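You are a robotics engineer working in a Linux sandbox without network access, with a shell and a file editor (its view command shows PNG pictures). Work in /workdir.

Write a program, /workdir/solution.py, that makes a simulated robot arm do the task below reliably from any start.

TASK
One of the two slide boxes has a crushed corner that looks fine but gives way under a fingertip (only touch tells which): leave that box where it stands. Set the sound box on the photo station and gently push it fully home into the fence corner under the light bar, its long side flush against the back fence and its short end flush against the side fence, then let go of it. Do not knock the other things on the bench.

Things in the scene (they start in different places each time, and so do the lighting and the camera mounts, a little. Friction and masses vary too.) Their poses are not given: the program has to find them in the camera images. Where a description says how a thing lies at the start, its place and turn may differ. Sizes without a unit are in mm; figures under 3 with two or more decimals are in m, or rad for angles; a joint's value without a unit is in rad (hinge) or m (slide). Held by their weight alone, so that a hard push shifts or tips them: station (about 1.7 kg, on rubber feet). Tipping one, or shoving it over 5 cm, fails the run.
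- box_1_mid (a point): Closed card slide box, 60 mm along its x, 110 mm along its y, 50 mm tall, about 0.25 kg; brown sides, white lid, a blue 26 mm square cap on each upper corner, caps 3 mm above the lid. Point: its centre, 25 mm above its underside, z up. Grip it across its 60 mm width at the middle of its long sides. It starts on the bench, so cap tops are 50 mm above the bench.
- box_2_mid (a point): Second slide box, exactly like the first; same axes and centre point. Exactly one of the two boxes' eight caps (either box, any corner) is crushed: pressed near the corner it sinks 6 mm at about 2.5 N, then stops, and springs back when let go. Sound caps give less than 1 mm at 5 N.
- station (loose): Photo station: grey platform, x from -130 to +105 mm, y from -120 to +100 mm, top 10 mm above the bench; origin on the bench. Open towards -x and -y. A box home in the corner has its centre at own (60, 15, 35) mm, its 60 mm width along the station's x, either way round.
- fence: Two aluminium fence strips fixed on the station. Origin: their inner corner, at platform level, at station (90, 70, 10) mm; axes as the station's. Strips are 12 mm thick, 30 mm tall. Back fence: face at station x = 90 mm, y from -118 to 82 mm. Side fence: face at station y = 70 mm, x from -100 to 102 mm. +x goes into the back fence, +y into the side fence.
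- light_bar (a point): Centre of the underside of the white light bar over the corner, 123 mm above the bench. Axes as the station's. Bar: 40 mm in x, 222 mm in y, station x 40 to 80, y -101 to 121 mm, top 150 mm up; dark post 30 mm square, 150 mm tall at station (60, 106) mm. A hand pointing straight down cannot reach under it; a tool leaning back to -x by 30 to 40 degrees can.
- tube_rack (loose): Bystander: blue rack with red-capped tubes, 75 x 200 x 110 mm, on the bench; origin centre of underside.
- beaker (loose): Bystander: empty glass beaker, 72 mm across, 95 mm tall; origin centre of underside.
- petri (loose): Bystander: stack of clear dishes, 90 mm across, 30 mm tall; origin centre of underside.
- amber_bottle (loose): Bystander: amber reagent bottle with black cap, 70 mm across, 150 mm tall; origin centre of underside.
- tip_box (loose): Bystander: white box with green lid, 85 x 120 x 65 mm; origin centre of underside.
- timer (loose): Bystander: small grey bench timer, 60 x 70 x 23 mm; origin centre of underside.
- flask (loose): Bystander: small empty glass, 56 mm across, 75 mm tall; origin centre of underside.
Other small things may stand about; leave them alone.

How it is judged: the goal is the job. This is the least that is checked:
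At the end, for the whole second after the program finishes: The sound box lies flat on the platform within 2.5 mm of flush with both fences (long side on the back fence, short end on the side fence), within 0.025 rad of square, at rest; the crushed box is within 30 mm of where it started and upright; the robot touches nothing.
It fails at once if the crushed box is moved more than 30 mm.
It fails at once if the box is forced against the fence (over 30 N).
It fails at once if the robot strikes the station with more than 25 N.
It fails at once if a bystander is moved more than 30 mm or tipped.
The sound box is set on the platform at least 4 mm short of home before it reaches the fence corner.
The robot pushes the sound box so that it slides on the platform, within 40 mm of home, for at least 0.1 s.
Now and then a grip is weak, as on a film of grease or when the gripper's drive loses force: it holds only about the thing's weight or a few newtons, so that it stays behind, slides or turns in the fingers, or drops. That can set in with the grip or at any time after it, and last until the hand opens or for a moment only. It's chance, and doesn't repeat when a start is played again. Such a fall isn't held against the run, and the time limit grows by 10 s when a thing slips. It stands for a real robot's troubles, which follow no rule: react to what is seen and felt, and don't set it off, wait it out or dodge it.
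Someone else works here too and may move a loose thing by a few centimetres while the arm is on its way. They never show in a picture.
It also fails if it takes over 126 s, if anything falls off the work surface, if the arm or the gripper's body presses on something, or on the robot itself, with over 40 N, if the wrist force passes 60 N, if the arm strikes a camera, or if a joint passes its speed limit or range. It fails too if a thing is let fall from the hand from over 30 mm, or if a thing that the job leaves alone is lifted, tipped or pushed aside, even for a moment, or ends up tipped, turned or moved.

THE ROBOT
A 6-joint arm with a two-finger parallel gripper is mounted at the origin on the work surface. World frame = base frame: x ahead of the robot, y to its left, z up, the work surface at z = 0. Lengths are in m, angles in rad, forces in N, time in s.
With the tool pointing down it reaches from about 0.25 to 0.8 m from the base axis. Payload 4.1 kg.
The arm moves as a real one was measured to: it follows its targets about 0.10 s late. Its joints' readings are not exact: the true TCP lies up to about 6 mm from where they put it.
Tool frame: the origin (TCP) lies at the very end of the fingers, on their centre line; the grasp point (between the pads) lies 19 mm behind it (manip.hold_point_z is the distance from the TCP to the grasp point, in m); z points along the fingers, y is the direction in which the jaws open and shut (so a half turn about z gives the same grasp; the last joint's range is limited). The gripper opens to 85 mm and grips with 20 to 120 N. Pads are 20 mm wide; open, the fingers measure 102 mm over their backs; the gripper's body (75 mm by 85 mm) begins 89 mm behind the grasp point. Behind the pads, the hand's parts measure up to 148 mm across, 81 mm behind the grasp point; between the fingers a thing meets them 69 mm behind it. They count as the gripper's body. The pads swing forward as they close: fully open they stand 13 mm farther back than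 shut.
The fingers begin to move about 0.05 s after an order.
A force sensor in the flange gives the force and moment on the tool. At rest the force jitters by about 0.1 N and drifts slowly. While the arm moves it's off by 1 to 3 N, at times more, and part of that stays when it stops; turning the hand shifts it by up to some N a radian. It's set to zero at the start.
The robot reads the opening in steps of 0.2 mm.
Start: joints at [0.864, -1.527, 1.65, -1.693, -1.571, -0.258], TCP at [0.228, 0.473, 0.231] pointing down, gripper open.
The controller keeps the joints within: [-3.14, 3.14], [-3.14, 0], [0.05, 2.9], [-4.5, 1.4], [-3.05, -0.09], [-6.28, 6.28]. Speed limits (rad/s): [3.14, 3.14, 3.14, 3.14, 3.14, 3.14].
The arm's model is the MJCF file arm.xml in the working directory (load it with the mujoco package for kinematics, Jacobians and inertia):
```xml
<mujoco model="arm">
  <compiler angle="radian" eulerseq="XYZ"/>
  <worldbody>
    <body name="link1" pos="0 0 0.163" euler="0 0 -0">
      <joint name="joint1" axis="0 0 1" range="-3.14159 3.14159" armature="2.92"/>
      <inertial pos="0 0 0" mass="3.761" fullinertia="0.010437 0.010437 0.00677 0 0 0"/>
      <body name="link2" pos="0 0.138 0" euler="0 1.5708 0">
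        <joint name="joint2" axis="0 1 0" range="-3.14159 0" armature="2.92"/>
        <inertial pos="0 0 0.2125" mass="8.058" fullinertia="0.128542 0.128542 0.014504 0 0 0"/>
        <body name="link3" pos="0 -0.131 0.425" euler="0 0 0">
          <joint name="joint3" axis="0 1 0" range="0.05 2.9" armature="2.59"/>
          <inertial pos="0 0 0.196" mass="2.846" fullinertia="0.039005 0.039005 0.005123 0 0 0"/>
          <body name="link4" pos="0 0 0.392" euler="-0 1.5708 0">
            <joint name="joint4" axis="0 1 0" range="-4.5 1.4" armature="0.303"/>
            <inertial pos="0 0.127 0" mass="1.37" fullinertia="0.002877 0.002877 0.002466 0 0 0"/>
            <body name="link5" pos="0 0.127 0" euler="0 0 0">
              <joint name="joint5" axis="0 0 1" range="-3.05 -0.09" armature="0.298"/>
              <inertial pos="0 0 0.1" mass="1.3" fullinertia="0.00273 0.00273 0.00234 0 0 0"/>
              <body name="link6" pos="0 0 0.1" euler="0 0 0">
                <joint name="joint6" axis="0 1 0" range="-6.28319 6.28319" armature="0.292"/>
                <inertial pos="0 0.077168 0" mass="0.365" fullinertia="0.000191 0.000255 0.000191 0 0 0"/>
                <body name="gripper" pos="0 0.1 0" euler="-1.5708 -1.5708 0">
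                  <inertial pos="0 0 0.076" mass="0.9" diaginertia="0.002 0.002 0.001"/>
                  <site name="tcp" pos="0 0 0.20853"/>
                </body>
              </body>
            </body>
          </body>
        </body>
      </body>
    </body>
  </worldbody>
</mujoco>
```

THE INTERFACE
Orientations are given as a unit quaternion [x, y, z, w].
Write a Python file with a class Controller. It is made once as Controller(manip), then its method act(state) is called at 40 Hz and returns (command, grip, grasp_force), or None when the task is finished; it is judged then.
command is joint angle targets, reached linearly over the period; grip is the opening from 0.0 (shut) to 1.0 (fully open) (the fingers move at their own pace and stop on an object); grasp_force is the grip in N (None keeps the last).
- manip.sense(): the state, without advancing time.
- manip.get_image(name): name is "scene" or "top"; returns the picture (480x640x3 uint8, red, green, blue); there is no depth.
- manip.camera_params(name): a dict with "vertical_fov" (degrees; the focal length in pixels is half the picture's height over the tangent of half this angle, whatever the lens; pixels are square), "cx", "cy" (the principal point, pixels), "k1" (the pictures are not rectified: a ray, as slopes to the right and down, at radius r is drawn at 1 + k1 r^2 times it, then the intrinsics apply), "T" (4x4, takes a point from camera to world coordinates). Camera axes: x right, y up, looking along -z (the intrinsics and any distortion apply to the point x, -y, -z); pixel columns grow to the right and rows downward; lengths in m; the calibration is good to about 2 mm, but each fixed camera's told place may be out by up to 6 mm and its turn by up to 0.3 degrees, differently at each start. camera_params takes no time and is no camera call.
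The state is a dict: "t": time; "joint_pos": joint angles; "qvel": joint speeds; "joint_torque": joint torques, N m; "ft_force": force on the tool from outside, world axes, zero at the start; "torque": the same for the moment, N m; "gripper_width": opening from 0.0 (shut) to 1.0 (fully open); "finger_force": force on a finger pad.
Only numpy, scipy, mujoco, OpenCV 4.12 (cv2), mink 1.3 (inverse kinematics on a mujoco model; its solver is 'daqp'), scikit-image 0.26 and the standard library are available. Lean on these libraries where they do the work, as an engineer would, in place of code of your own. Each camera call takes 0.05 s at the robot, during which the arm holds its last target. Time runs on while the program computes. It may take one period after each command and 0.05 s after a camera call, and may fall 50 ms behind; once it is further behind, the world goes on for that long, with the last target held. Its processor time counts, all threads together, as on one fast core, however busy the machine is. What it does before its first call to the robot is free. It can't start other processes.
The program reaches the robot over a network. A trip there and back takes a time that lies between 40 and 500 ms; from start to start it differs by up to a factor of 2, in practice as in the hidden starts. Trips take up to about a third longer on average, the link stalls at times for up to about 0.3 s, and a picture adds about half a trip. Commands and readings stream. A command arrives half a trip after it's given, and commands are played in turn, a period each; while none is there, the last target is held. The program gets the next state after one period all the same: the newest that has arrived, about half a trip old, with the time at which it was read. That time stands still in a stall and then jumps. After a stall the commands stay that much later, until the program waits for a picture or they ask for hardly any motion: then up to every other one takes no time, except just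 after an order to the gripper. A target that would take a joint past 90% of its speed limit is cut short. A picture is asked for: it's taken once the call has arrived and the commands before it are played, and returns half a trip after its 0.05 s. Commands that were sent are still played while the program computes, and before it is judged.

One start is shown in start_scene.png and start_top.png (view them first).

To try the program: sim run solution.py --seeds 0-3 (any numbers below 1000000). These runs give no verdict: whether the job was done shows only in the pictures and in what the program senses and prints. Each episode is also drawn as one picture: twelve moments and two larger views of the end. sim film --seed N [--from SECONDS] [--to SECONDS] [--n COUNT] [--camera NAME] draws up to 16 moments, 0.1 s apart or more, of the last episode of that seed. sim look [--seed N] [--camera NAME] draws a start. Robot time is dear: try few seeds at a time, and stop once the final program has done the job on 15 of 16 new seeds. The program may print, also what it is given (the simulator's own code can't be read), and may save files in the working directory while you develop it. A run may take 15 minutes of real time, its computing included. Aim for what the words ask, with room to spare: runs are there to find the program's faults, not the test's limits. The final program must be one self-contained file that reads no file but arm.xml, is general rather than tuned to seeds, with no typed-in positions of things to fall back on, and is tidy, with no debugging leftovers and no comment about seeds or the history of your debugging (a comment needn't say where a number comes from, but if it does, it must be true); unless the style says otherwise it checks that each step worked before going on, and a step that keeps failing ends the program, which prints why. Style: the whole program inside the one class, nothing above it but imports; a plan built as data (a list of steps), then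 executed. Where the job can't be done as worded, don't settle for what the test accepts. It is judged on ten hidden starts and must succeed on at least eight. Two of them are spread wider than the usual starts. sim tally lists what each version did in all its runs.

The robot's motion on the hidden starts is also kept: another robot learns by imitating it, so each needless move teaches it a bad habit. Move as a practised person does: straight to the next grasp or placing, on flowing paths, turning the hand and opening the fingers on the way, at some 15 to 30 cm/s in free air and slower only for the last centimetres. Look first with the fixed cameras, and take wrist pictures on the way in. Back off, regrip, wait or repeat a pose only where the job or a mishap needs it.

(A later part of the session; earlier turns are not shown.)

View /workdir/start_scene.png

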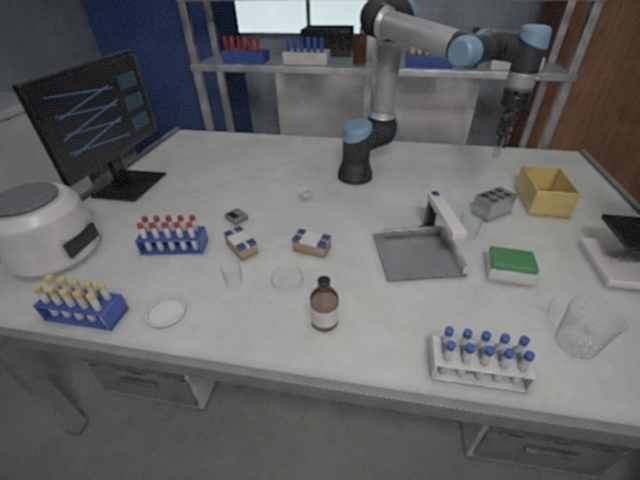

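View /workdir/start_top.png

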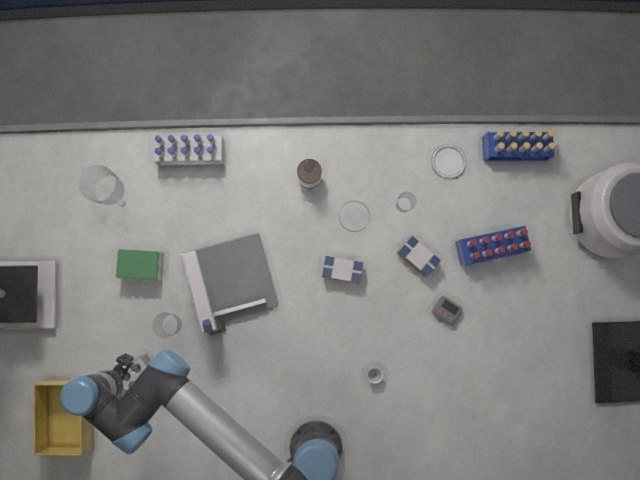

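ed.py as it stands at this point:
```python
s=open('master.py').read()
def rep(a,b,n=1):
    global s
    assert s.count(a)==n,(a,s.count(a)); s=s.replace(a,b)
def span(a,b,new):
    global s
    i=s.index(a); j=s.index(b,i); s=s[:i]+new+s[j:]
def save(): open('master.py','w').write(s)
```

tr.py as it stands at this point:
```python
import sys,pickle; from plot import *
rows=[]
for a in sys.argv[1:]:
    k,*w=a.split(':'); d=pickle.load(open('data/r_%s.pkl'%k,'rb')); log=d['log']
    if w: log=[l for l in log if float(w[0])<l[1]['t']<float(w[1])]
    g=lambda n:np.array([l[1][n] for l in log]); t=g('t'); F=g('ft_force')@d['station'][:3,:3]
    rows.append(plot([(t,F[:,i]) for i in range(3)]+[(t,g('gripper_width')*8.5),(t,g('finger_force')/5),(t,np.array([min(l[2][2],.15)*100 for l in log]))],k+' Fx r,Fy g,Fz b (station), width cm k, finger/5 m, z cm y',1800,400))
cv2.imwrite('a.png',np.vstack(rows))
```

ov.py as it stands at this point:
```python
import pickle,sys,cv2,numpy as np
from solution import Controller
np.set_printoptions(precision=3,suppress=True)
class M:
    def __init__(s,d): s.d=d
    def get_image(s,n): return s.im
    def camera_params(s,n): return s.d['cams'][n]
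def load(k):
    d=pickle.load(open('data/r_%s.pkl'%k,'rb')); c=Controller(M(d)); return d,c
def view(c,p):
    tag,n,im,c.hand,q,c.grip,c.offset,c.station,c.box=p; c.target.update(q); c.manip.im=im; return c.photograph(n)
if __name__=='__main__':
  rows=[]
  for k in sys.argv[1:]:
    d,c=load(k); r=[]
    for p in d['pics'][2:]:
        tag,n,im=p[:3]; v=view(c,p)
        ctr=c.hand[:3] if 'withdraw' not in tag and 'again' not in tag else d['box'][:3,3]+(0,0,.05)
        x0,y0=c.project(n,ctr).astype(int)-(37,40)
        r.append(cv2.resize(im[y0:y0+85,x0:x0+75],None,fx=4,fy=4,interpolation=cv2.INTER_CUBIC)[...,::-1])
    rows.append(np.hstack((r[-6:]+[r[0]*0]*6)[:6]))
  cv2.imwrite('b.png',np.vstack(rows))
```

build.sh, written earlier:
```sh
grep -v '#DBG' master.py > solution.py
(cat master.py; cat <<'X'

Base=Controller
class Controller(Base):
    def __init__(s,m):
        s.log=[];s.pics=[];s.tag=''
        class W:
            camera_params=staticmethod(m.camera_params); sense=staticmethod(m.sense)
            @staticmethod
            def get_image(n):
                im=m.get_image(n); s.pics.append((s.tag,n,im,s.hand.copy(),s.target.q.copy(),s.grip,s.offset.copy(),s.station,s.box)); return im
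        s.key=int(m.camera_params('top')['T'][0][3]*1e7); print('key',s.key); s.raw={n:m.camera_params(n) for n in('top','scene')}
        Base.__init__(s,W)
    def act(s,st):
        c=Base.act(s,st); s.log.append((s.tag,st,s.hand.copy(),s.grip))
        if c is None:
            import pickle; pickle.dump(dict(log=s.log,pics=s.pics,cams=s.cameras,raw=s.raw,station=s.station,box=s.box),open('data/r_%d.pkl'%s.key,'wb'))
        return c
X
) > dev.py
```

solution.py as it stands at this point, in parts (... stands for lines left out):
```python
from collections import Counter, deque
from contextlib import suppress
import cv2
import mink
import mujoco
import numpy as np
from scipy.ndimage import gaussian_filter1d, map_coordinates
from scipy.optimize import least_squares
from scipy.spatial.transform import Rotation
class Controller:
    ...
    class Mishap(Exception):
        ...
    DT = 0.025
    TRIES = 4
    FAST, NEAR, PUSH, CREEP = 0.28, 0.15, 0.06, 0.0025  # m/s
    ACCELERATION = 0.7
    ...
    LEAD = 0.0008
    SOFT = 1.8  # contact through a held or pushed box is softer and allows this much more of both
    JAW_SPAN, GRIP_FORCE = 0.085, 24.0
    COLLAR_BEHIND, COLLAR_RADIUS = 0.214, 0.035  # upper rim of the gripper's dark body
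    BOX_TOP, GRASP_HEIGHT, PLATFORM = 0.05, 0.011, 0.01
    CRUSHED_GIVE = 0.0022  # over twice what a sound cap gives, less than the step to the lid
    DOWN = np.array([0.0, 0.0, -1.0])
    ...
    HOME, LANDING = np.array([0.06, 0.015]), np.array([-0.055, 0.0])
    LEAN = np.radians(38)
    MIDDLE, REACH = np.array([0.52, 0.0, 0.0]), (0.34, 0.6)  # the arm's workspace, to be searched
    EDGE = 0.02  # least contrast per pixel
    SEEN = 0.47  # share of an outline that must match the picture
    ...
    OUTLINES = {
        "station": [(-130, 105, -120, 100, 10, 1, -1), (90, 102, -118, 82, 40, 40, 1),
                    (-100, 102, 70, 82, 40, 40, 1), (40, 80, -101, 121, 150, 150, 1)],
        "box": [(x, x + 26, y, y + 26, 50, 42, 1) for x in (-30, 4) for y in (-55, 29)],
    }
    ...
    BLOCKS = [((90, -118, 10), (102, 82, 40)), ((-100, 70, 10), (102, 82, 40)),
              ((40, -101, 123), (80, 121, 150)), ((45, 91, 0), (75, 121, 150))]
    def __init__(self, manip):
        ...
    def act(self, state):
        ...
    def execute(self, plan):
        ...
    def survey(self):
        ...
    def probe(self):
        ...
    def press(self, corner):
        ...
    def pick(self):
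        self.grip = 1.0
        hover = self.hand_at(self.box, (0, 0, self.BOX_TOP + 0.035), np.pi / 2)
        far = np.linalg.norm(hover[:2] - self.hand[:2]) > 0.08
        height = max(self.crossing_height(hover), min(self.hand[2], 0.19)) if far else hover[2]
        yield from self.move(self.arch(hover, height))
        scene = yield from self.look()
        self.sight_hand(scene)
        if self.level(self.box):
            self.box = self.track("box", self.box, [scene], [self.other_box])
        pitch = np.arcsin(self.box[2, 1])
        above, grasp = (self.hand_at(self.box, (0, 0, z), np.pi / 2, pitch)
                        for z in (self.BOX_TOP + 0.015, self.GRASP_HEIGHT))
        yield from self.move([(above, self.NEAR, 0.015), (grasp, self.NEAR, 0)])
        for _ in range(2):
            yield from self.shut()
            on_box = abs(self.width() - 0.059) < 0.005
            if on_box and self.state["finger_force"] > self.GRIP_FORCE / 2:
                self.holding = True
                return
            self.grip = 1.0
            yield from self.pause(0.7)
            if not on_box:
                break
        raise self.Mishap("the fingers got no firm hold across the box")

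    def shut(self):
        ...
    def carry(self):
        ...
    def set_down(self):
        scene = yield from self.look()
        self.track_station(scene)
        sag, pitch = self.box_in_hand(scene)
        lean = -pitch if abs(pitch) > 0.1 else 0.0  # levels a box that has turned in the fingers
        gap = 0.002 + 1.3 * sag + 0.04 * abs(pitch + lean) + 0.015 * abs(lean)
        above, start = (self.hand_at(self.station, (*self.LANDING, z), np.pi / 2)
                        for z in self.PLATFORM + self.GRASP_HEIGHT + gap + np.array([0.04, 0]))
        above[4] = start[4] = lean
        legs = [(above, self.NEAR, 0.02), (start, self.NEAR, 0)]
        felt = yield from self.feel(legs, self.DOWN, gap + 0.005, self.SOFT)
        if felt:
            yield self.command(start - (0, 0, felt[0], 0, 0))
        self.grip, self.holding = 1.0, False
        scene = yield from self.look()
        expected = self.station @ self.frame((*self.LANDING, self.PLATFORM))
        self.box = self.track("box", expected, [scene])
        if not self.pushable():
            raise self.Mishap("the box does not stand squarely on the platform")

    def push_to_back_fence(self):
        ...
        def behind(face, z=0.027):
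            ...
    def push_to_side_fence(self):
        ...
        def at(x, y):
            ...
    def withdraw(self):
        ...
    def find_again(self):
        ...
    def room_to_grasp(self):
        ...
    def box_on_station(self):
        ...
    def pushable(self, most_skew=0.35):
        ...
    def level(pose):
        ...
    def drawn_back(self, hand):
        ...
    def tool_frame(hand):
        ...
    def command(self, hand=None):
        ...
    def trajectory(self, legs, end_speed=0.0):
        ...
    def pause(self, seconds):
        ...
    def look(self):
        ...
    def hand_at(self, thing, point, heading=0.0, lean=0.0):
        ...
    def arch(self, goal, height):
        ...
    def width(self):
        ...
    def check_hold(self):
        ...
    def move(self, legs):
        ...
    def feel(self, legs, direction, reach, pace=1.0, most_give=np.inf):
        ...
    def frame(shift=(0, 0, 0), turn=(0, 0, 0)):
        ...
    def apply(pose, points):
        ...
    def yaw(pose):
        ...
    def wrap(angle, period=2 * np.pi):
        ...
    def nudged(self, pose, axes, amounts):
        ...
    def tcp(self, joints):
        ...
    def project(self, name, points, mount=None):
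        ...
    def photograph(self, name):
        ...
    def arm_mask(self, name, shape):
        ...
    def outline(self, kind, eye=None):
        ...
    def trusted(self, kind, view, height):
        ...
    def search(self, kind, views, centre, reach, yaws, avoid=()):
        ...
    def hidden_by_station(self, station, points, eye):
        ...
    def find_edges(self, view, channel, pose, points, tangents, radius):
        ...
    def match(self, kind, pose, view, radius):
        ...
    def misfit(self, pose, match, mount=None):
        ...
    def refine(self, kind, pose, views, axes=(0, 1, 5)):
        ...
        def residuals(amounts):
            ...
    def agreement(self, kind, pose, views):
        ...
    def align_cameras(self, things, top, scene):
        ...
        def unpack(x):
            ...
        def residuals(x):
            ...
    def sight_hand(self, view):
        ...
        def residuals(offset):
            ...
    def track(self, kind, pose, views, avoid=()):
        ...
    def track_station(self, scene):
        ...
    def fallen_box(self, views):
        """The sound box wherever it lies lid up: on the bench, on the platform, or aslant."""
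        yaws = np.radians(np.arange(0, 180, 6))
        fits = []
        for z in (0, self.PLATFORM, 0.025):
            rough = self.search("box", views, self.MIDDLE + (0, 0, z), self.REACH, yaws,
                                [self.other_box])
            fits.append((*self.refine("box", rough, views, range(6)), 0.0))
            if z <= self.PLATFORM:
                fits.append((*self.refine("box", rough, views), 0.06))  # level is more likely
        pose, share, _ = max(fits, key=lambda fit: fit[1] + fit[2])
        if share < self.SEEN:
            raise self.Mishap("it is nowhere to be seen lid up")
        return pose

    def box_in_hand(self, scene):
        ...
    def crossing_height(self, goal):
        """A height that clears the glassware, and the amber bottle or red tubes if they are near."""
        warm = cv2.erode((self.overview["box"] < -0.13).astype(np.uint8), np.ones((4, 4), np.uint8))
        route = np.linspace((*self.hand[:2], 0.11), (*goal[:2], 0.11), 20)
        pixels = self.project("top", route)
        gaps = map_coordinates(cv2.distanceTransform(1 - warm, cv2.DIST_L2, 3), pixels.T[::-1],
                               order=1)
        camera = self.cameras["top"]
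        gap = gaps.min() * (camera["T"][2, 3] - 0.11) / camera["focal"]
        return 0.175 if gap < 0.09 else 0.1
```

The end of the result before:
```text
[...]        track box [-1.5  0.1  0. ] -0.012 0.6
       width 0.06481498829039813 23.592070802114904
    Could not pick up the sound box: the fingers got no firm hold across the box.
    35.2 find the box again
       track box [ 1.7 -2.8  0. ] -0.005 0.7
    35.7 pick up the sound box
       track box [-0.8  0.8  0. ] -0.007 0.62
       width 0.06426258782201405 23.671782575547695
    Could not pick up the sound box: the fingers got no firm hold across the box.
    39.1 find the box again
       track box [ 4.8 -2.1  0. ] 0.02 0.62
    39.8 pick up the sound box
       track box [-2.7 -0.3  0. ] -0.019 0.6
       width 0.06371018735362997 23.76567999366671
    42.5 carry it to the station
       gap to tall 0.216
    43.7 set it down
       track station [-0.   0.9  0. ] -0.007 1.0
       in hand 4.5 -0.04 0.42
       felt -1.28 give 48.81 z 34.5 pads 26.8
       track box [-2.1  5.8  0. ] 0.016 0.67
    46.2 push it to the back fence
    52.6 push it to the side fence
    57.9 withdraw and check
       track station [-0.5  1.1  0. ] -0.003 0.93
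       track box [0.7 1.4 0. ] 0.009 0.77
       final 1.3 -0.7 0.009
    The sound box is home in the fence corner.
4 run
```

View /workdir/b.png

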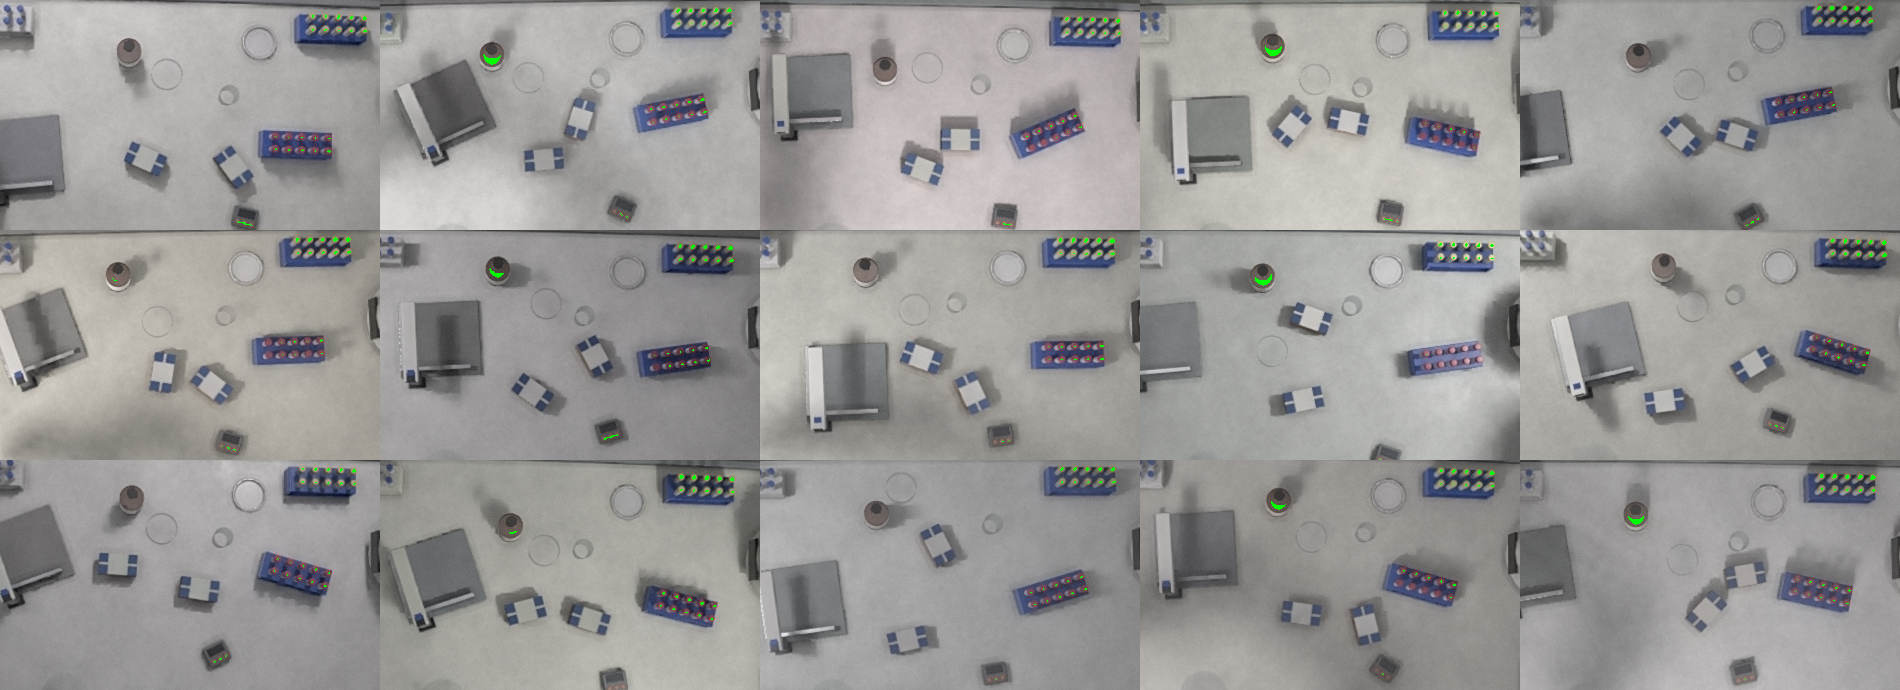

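```bash
cd /workdir; python - <<'E'
from ed import *
rep('''and the amber bottle or red tubes if they are near."""
        warm = cv2.erode((self.overview["box"] < -0.13).astype(np.uint8), np.ones((4, 4), np.uint8))
''','''and the tall amber bottle if it is near the way."""
        amber = (self.overview["box"] < -0.055) & (self.overview["station"] < 0.85)
        amber = cv2.morphologyEx(amber.astype(np.uint8), cv2.MORPH_OPEN, np.ones((7, 7), np.uint8))
''')
rep("1 - warm,","1 - amber,"); rep("gap < 0.09","gap < 0.085")
rep("on_box = abs(self.width() - 0.059) < 0.005","on_box = 0.054 < self.width() < 0.072  # a box lying aslant reads wider")
rep('''            if z <= self.PLATFORM:
''','''            x, y, _ = self.apply(np.linalg.inv(self.station), rough[:3, 3]) * 1000
            x0, x1, y0, y1 = self.OUTLINES["station"][0][:4]
            if z == (self.PLATFORM if x0 < x < x1 and y0 < y < y1 else 0):
''')
rep('''        above, start = (self.hand_at(self.station''','''        if not self.level(self.box) or self.width() > 0.06:
            gap += 0.007  # picked up aslant, so one edge may hang lower
        above, start = (self.hand_at(self.station''')
save()
E
sh build.sh; python tr.py 4149198:40:48 4016838:26:34; python - <<'E'
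import glob; from ov import *
r=[]
for f in sorted(glob.glob('data/r_*')):
    d,c=load(f[7:-4]); v=view(c,d['pics'][0]); w=cv2.morphologyEx(((v['box']<-.055)&(v['station']<.85)).astype(np.uint8),cv2.MORPH_OPEN,np.ones((7,7),np.uint8)); im=d['pics'][0][2].copy(); im[w>0]=(0,255,0); r.append(im[120:350,200:580,::-1])
r.append(r[0]*0)
cv2.imwrite('b.png',np.vstack([np.hstack(r[i:i+5]) for i in(0,5,10,15)]))
E
```

View /workdir/b.png

View /workdir/a.png

```bash
cd /workdir; sed -n 1,440p solution.py
```

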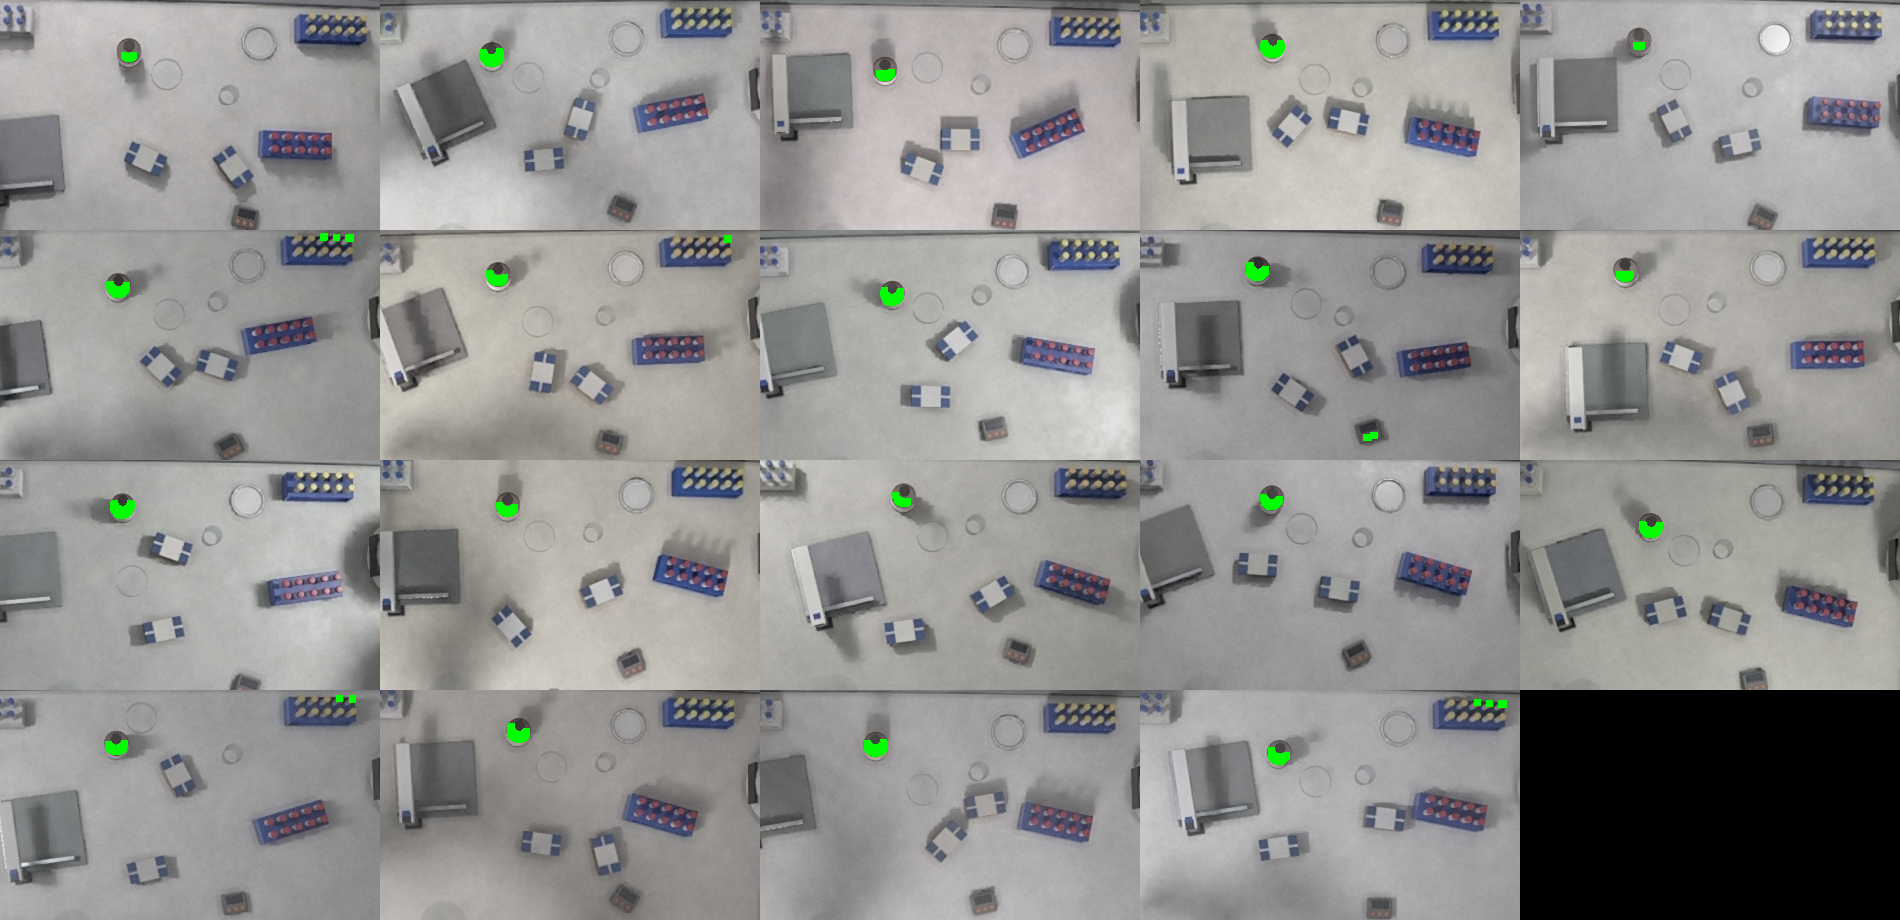

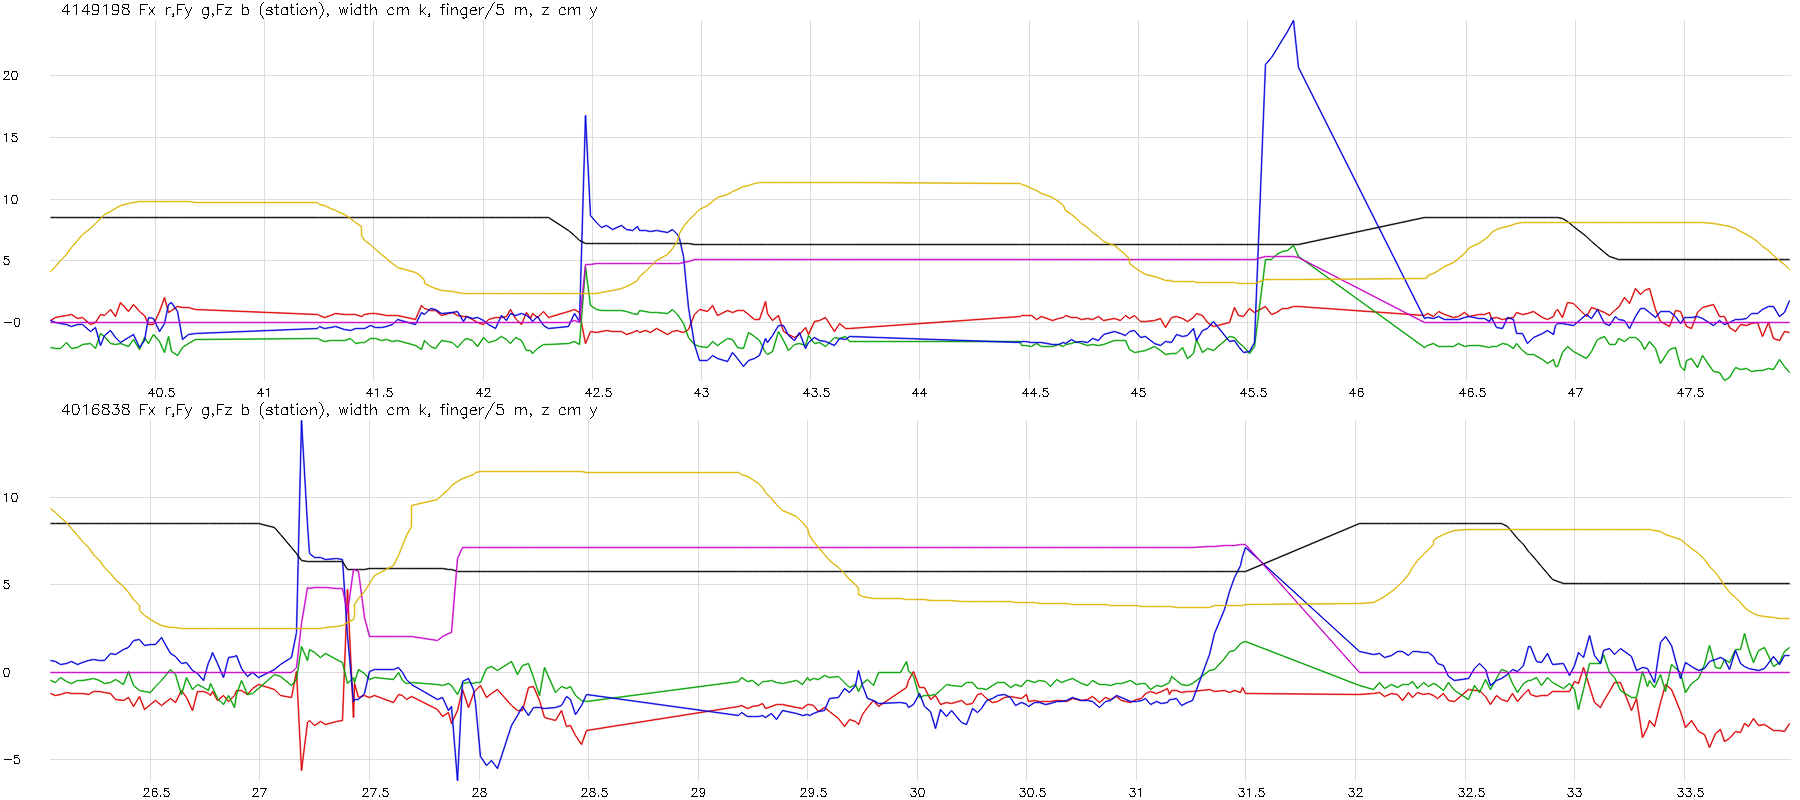

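```text
from collections import Counter, deque
from contextlib import suppress

import cv2
import mink
import mujoco
import numpy as np
from scipy.ndimage import gaussian_filter1d, map_coordinates
from scipy.optimize import least_squares
from scipy.spatial.transform import Rotation


class Controller:
    """Finds the sound slide box by touch, sets it on the station and pushes it home.

    A thing's pose is a 4x4 matrix; a box's origin is the centre of its underside.
    A hand pose is (x, y, z, heading, lean) of the TCP: the jaws open at right angles
    to the heading, and a positive lean points the fingers forward along it.
    """

    class Mishap(Exception):
        """A step did not have its intended result."""

    DT = 0.025
    TRIES = 4
    FAST, NEAR, PUSH, CREEP = 0.28, 0.15, 0.06, 0.0025  # m/s
    ACCELERATION = 0.7
    # Contact is stiff and its news arrives late, so when feeling for something the target
    # creeps, and stays at most this far ahead of the last position read.
    LEAD = 0.0008
    SOFT = 1.8  # contact through a held or pushed box is softer and allows this much more of both

    JAW_SPAN, GRIP_FORCE = 0.085, 24.0
    COLLAR_BEHIND, COLLAR_RADIUS = 0.214, 0.035  # upper rim of the gripper's dark body
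    BOX_TOP, GRASP_HEIGHT, PLATFORM = 0.05, 0.011, 0.01
    CRUSHED_GIVE = 0.0022  # over twice what a sound cap gives, less than the step to the lid
    DOWN = np.array([0.0, 0.0, -1.0])
    # In the station's frame: home, and where an upright hand is still clear of the light bar.
    HOME, LANDING = np.array([0.06, 0.015]), np.array([-0.055, 0.0])
    LEAN = np.radians(38)

    MIDDLE, REACH = np.array([0.52, 0.0, 0.0]), (0.34, 0.6)  # the arm's workspace, to be searched
    EDGE = 0.02  # least contrast per pixel
    SEEN = 0.47  # share of an outline that must match the picture

    # Outlines to look for, in mm: x range, y range, height of the far and of the near
    # edges as a camera sees them, and whether the inside is the brighter (or bluer) side.
    OUTLINES = {
        "station": [(-130, 105, -120, 100, 10, 1, -1), (90, 102, -118, 82, 40, 40, 1),
                    (-100, 102, 70, 82, 40, 40, 1), (40, 80, -101, 121, 150, 150, 1)],
        "box": [(x, x + 26, y, y + 26, 50, 42, 1) for x in (-30, 4) for y in (-55, 29)],
    }
    # Blocks of the station that can hide an outline, in mm: fences, light bar and post.
    BLOCKS = [((90, -118, 10), (102, 82, 40)), ((-100, 70, 10), (102, 82, 40)),
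              ((40, -101, 123), (80, 121, 150)), ((45, 91, 0), (75, 121, 150))]

    def __init__(self, manip):
        cv2.setNumThreads(1)
        self.manip = manip
        model = mujoco.MjModel.from_xml_path("arm.xml")
        self.sensed, self.target = mink.Configuration(model), mink.Configuration(model)
        self.ik_task = mink.FrameTask("tcp", "site", position_cost=1.0, orientation_cost=0.3)
        self.cameras = {name: dict(manip.camera_params(name)) for name in ("top", "scene")}
        for camera in self.cameras.values():
            camera["focal"] = 240 / np.tan(np.radians(camera["vertical_fov"]) / 2)
        self.state = self.hand = self.overview = None
        self.station = self.box = self.other_box = None
        self.grip, self.holding = 1.0, False
        self.grip_above = None  # (opening, height): an order that waits until the hand has risen
        # Where the hand is seen and felt to be, less where its joints put it.
        self.offset, self.height_felt = np.zeros(3), False

        # A step is (name, action, plan to follow if it fails); without one it is tried again.
        recover = [("find the box again", self.find_again, None)]
        self.fetching = [("pick up the sound box", self.pick, recover),
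                         ("carry it to the station", self.carry, recover),
                         ("set it down", self.set_down, recover)]
        self.pushing = [("push it to the back fence", self.push_to_back_fence, recover),
                        ("push it to the side fence", self.push_to_side_fence, recover),
                        ("withdraw and check", self.withdraw, recover)]
        plan = [("survey the bench", self.survey, None),
                ("feel for the crushed corner", self.probe, None)] + self.fetching + self.pushing
        self.commands = self.execute(plan)

    def act(self, state):
        self.state = state
        if self.hand is None:
            self.target.update(state["joint_pos"])
            tool = self.tcp(state["joint_pos"])
            self.hand = np.r_[tool[:3, 3], np.arctan2(-tool[0, 1], tool[1, 1]), 0]
        return next(self.commands, None)

    def execute(self, plan):
        """Runs the steps in turn. An action yields commands and may return further steps."""
        failures = Counter()
        while plan:
            name, action, fallback = plan[0]
            try:
                further = yield from action()
                plan = (further or []) + plan[1:]
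            except self.Mishap as mishap:
                failures[name] += 1
                print(f"Could not {name}: {mishap}.")
                if failures[name] >= self.TRIES:
                    print(f"Giving up after {self.TRIES} tries.")
                    return
                if fallback and not self.holding:
                    plan = fallback
        print("The sound box is home in the fence corner.")

    # --------------------------------------------------------------------- steps

    def survey(self):
        top, scene = self.photograph("top"), self.photograph("scene")
        workspace = self.MIDDLE, self.REACH
        rough = self.search("station", [top], *workspace, np.radians(np.arange(0, 360, 4)))
        self.station, share = self.refine("station", rough, [top])
        if share < self.SEEN:
            raise self.Mishap("the station is not to be seen")
        boxes = []
        for _ in range(2):
            rough = self.search("box", [top], *workspace, np.radians(np.arange(0, 180, 6)), boxes)
            box, share = self.refine("box", rough, [top])
            if share < self.SEEN:
                raise self.Mishap("two boxes are not to be seen")
            boxes.append(box)
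        things = [("station", self.station)] + [("box", box) for box in boxes]
        self.station, *boxes = self.align_cameras(things, top, scene)
        self.box, self.other_box = sorted(
            boxes, key=lambda box: np.linalg.norm(box[:2, 3] - self.hand[:2]))
        self.overview = top
        yield self.command()

    def probe(self):
        """Presses the nearer box's caps until one gives way; if none does, it is the sound box."""
        self.grip = 0.0
        eye = self.apply(np.linalg.inv(self.box), self.cameras["scene"]["T"][:3, 3])
        x, y = np.copysign((0.022, 0.047), -eye[:2])  # from this corner the hand hides no cap
        hover = self.hand_at(self.box, (x, y, self.BOX_TOP + 0.03), np.pi / 2)
        yield from self.move(self.arch(hover, np.clip(self.hand[2], hover[2], 0.19)))
        scene = yield from self.look()
        self.box = self.track("box", self.box, [scene], [self.other_box])
        self.sight_hand(scene)
        for corner in ((x, y), (-x, y), (-x, -y), (x, -y)):
            top, give = yield from self.press(corner)
            self.offset[2] = self.BOX_TOP - top
            if not self.height_felt:
                self.height_felt = True
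                self.sight_hand(scene)
            if give >= self.CRUSHED_GIVE:
                self.box, self.other_box = self.other_box, self.box
                return

    def press(self, corner):
        """Presses one cap: the hand's height at first touch, and how far the cap gave."""
        above = self.hand_at(self.box, (*corner, self.BOX_TOP + 0.014), np.pi / 2)
        start, reach = self.hand_at(self.box, (*corner, self.BOX_TOP + 0.001), np.pi / 2), 0.006
        if not self.height_felt:
            start[2], reach = self.BOX_TOP + 0.0065, 0.017
        legs = [(above, self.NEAR, 0.008), (start, self.PUSH, 0)]
        if self.hand[2] < above[2]:
            legs.insert(0, (np.r_[self.hand[:2], above[2:]], self.NEAR, 0.008))
        felt = yield from self.feel(legs, self.DOWN, reach, most_give=self.CRUSHED_GIVE)
        if felt is None or (self.height_felt and felt[0] - felt[1] > 0.003):
            raise self.Mishap("the fingertip missed a cap")
        depth, give = felt
        return start[2] - depth + give, give

    def pick(self):
        self.grip = 1.0
        hover = self.hand_at(self.box, (0, 0, self.BOX_TOP + 0.035), np.pi / 2)
        far = np.linalg.norm(hover[:2] - self.hand[:2]) > 0.08
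        height = max(self.crossing_height(hover), min(self.hand[2], 0.19)) if far else hover[2]
        yield from self.move(self.arch(hover, height))
        scene = yield from self.look()
        self.sight_hand(scene)
        if self.level(self.box):
            self.box = self.track("box", self.box, [scene], [self.other_box])
        pitch = np.arcsin(self.box[2, 1])
        above, grasp = (self.hand_at(self.box, (0, 0, z), np.pi / 2, pitch)
                        for z in (self.BOX_TOP + 0.015, self.GRASP_HEIGHT))
        yield from self.move([(above, self.NEAR, 0.015), (grasp, self.NEAR, 0)])
        for _ in range(2):
            yield from self.shut()
            on_box = 0.054 < self.width() < 0.072  # a box lying aslant reads wider
            if on_box and self.state["finger_force"] > self.GRIP_FORCE / 2:
                self.holding = True
                return
            self.grip = 1.0
            yield from self.pause(0.7)
            if not on_box:
                break
        raise self.Mishap("the fingers got no firm hold across the box")

    def shut(self):
        """Closes the fingers until they have come to rest on something, or found nothing."""
        self.grip = 0.0
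        width, since = self.width(), self.state["t"]
        for command in self.pause(2.0):
            yield command
            if self.state["finger_force"] < 0.5 or abs(self.width() - width) > 0.0005:
                width, since = self.width(), self.state["t"]
            if self.width() < 0.05 or self.state["t"] - since > 0.07:
                return

    def carry(self):
        hover = self.hand_at(self.station, (*(self.LANDING - (0.015, 0)), 0), np.pi / 2)
        hover[2] += self.crossing_height(hover) + self.GRASP_HEIGHT
        yield from self.move(self.arch(hover, hover[2]))

    def set_down(self):
        scene = yield from self.look()
        self.track_station(scene)
        sag, pitch = self.box_in_hand(scene)
        lean = -pitch if abs(pitch) > 0.1 else 0.0  # levels a box that has turned in the fingers
        gap = 0.002 + 1.3 * sag + 0.04 * abs(pitch + lean) + 0.015 * abs(lean)
        if not self.level(self.box) or self.width() > 0.06:
            gap += 0.007  # picked up aslant, so one edge may hang lower
        above, start = (self.hand_at(self.station, (*self.LANDING, z), np.pi / 2)
                        for z in self.PLATFORM + self.GRASP_HEIGHT + gap + np.array([0.04, 0]))
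        above[4] = start[4] = lean
        legs = [(above, self.NEAR, 0.02), (start, self.NEAR, 0)]
        felt = yield from self.feel(legs, self.DOWN, gap + 0.005, self.SOFT)
        if felt:
            yield self.command(start - (0, 0, felt[0], 0, 0))
        self.grip, self.holding = 1.0, False
        scene = yield from self.look()
        expected = self.station @ self.frame((*self.LANDING, self.PLATFORM))
        self.box = self.track("box", expected, [scene])
        if not self.pushable():
            raise self.Mishap("the box does not stand squarely on the platform")

    def push_to_back_fence(self):
        """Two spread fingertips push the long side; the hand leans back as it nears the bar."""
        x, y, skew = self.box_on_station()

        def behind(face, z=0.027):
            lean = np.interp(face, (-0.095, 0.0), (0.15, self.LEAN))
            front = 0.01 * np.cos(lean) - 0.004 * np.sin(lean)
            return self.hand_at(self.station, (face - front, y, z), 0, lean)

        clear, home = x - 0.043 - 0.04 * abs(skew), self.HOME[0] - 0.03
        entry = behind(min(clear, -0.09), 0.078)
        entry[2] = max(entry[2], self.hand[2])
        if self.hand[2] < entry[2]:
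            legs = [(np.r_[self.hand[:2], entry[2], self.hand[3:]], self.FAST, 0.02)]
        else:
            legs = []
        legs += [(entry, self.FAST, 0.015), (behind(clear), self.NEAR, 0.008)]
        if clear < -0.005:
            legs.append((behind(0.0), 1.5 * self.PUSH, 0.01))
        legs.append((behind(home - 0.003), 0.5 * self.PUSH, 0))
        self.grip_above = (0.6, entry[2] - 0.012)
        felt = yield from self.feel(legs, self.station[:3, 0], 0.016, self.SOFT)
        if felt is None or felt[0] < -0.005:
            raise self.Mishap("the back fence was not felt where it should be")
        self.offset += (0.003 - felt[0]) * self.station[:3, 0]
        self.box = self.station @ self.frame((self.HOME[0], y, self.PLATFORM))

    def push_to_side_fence(self):
        """The shut fingers push the short end, bearing a little towards the back fence."""
        def at(x, y):
            return self.hand_at(self.station, (x, y, 0.035), 0, self.LEAN)

        standoff = 0.055 + 0.0085  # half the box's length and a finger's thickness
        clear = min(self.box_on_station()[1], self.HOME[1]) - standoff - 0.014
        home = self.HOME[1] - standoff
        legs = [(self.hand - np.r_[0.012 * self.station[:3, 0], 0, 0], self.NEAR, 0.006),
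                (at(0.008, clear), self.NEAR, 0.015), (at(0.055, clear), self.NEAR, 0.008),
                (at(0.056, home - 0.003), 0.5 * self.PUSH, 0)]
        self.grip_above = (0.0, self.hand[2] + 0.0003)
        direction = self.station[:3, :3] @ (np.sin(0.08), np.cos(0.08), 0)
        felt = yield from self.feel(legs, direction, 0.02, self.SOFT)
        if felt is None or felt[0] < -0.005:
            raise self.Mishap("the side fence was not felt where it should be")

    def withdraw(self):
        free = self.hand - np.r_[0.012 * self.station[:3, 1], 0, 0]
        yield from self.move([(free, self.NEAR, 0.006), (self.drawn_back(free), self.FAST, 0)])
        views = [(yield from self.look()), self.photograph("top")]
        home = self.frame((*self.HOME, self.PLATFORM))
        self.station = self.track("station", self.station, views)
        self.box = self.track("box", self.station @ home, views)
        x, y, skew = self.box_on_station()
        if max(self.HOME - (x, y)) > 0.004 or abs(skew) > 0.07:
            raise self.Mishap("the box is seen short of the corner")

    def find_again(self):
        """Finds the sound box after a mishap and plans the rest of the job from where it lies."""
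        self.grip_above = None
        if self.level(self.box) and not self.pushable():
            # A box lost from the hand has mostly stayed behind, or come down on the platform.
            self.grip = 1.0
            scene = yield from self.look()
            left, landed = self.box, self.station @ self.frame((*self.LANDING, self.PLATFORM))
            with suppress(self.Mishap):
                self.box = self.track("box", left, [scene], [self.other_box])
                if np.linalg.norm((self.box - left)[:3, 3]) < 0.025 and self.room_to_grasp():
                    return self.fetching + self.pushing
            with suppress(self.Mishap):
                self.track_station(scene)
                self.box = self.track("box", landed, [scene], [self.other_box])
                if self.pushable():
                    return self.pushing
        aside = np.r_[0.3 * self.hand[:2] / np.linalg.norm(self.hand[:2]), 0.24, self.hand[3], 0]
        legs = [(np.r_[self.hand[:2], aside[2:]], self.FAST, 0.05), (aside, self.FAST, 0)]
        if self.hand[2] < 0.1:
            back = self.drawn_back(self.hand)
            legs[:1] = [(back, self.FAST, 0.03), (np.r_[back[:2], aside[2:]], self.FAST, 0.05)]
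        yield from self.move(legs)
        views = [(yield from self.look()), self.photograph("top")]
        self.station = self.track("station", self.station, views)
        self.other_box = self.track("box", self.other_box, views)
        self.box = self.fallen_box(views)
        if self.pushable():
            return self.pushing
        if self.room_to_grasp():
            return self.fetching + self.pushing
        if self.pushable(most_skew=0.8):
            return self.pushing
        raise self.Mishap("there is no room for the hand where it lies")

    def room_to_grasp(self):
        """Whether the open hand around the box stays clear of the station and the other box."""
        tips = [(x, y, 0.022) for x in (-0.052, 0.052) for y in (-0.012, 0, 0.012)]
        knuckles = [(x, y, z) for x in np.linspace(-0.076, 0.076, 7) for y in (-0.02, 0.02)
                    for z in (0.085, 0.115, 0.135)]
        body = [(x, y, 0.125) for x in (-0.04, 0, 0.04) for y in (-0.042, 0.042)]
        points = self.apply(self.box, tips + knuckles + body)
        obstacles = [(self.station, *block) for block in self.BLOCKS]
        obstacles.append((self.other_box, (-30, -55, 0), (30, 55, 50)))
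        for pose, low, high in obstacles:
            local = self.apply(np.linalg.inv(pose), points) * 1000
            if ((local > low) & (local < high)).all(1).any():
                return False
        return True

    def box_on_station(self):
        local = np.linalg.inv(self.station) @ self.box
        return local[0, 3], local[1, 3], self.wrap(self.yaw(local), np.pi)

    def pushable(self, most_skew=0.35):
        x, y, skew = self.box_on_station()
        on_platform = self.level(self.box) and -0.11 < x < 0.07 and -0.05 < y < 0.022
        return on_platform and abs(skew) < most_skew

    @staticmethod
    def level(pose):
        return pose[2, 2] > 0.9999

    def drawn_back(self, hand):
        return hand - np.r_[0.13 * self.tool_frame(hand)[:3, 2], 0, 0]

    # -------------------------------------------------------------------- motion

    @staticmethod
    def tool_frame(hand):
        pose = np.eye(4)
        pose[:3, :3] = Rotation.from_euler("ZY", [hand[3], np.pi - hand[4]]).as_matrix()
        pose[:3, 3] = hand[:3]
        return pose

    def command(self, hand=None):
        """The command that takes the hand to a pose (or holds it) for one period."""
        if hand is not None:
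            self.hand = np.array(hand)
            self.ik_task.set_target(mink.SE3.from_matrix(self.tool_frame(hand)))
            for _ in range(2):
                step = mink.solve_ik(self.target, [self.ik_task], 1.0, "daqp", damping=1e-5)
                self.target.integrate_inplace(step, 1.0)
        if self.grip_above and self.hand[2] >= self.grip_above[1]:
            self.grip, self.grip_above = self.grip_above[0], None
        return self.target.q.copy(), self.grip, self.GRIP_FORCE

    def trajectory(self, legs, end_speed=0.0):
        """Hand poses, one a period, along legs of (pose, speed, radius of the corner after it)."""
        metric = np.array([1, 1, 1, 0.14, 0.35])
        corners = np.array([self.hand] + [leg[0] for leg in legs]) * metric
        lengths = np.linalg.norm(np.diff(corners, axis=0), axis=1) + 1e-9
        u = np.linspace(0, 1, 41)[1:, None]
        path, limits = [corners[:1]], [0.0]
        for i, (_, speed, radius) in enumerate(legs):
            start, corner = path[-1][-1], corners[i + 1]
            rounded = radius > 0 and i + 1 < len(legs)
            enter = corner + (corners[i] - corner) * min(radius / lengths[i], 0.49) * rounded
            path.append(start + u * (enter - start))
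            limits += [speed] * len(u)
            if rounded:
                leave = corner + (corners[i + 2] - corner) * min(radius / lengths[i + 1], 0.49)
                path.append((1 - u) ** 2 * enter + 2 * u * (1 - u) * corner + u ** 2 * leave)
                limits += [max(speed, legs[i + 1][1])] * len(u)
        path, speeds = np.vstack(path), np.array(limits)
        chords = np.diff(path, axis=0)
        spans = np.linalg.norm(chords, axis=1) + 1e-12
        bends = np.linalg.norm(np.diff(chords / spans[:, None], axis=0), axis=1) + 1e-9
        speeds[1:-1] = np.minimum(speeds[1:-1], np.sqrt(self.ACCELERATION * spans[1:] / bends))
        speeds[-1] = end_speed
        gain = 2 * self.ACCELERATION * np.r_[0, np.cumsum(spans)]
        squared = np.minimum.accumulate(speeds ** 2 - gain) + gain
        squared = np.minimum.accumulate((squared + gain)[::-1])[::-1] - gain
        speeds = np.sqrt(np.maximum(squared, 1e-12))
        times = np.r_[0, np.cumsum(2 * spans / (speeds[1:] + speeds[:-1]))]
        ticks = np.linspace(0, times[-1], int(times[-1] / self.DT) + 2)[1:]
        return np.column_stack([np.interp(ticks, times, axis) for axis in (path / metric).T])

    def pause(self, seconds):
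        for _ in range(round(seconds / self.DT)):
            yield self.command()

    def look(self):
        """Lets the arm come to rest and gives the scene camera's view."""
        yield from self.pause(0.125)
        scene = self.photograph("scene")
        self.state = self.manip.sense()
        self.check_hold()
        return scene

    def hand_at(self, thing, point, heading=0.0, lean=0.0):
        """The hand pose for a point and heading on a thing, whichever way round is nearer."""
        heading += self.yaw(thing)
        turn = self.wrap(heading - self.hand[3], np.pi)
        if abs(self.target.q[5] - turn) > 5.0 and abs(turn) > 0.5:
            turn += np.copysign(np.pi, self.target.q[5])
        chosen = self.hand[3] + turn
        return np.r_[self.apply(thing, point) - self.offset, chosen, lean * np.cos(chosen - heading)]

    def arch(self, goal, height):
        """Legs that rise to a height, cross to above the goal and come down to it."""
        up, over = self.hand.copy(), goal.copy()
        up[2], over[2] = height, height
        legs = [(up, self.FAST, 0.04)] if height > self.hand[2] + 0.005 else []
        if height > goal[2] + 0.005:
            legs.append((over, self.FAST, 0.06))
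        return legs + [(goal, self.FAST, 0)]

    def width(self):
        return self.state["gripper_width"] * self.JAW_SPAN

    def check_hold(self):
        if self.holding and self.width() < 0.05:
```

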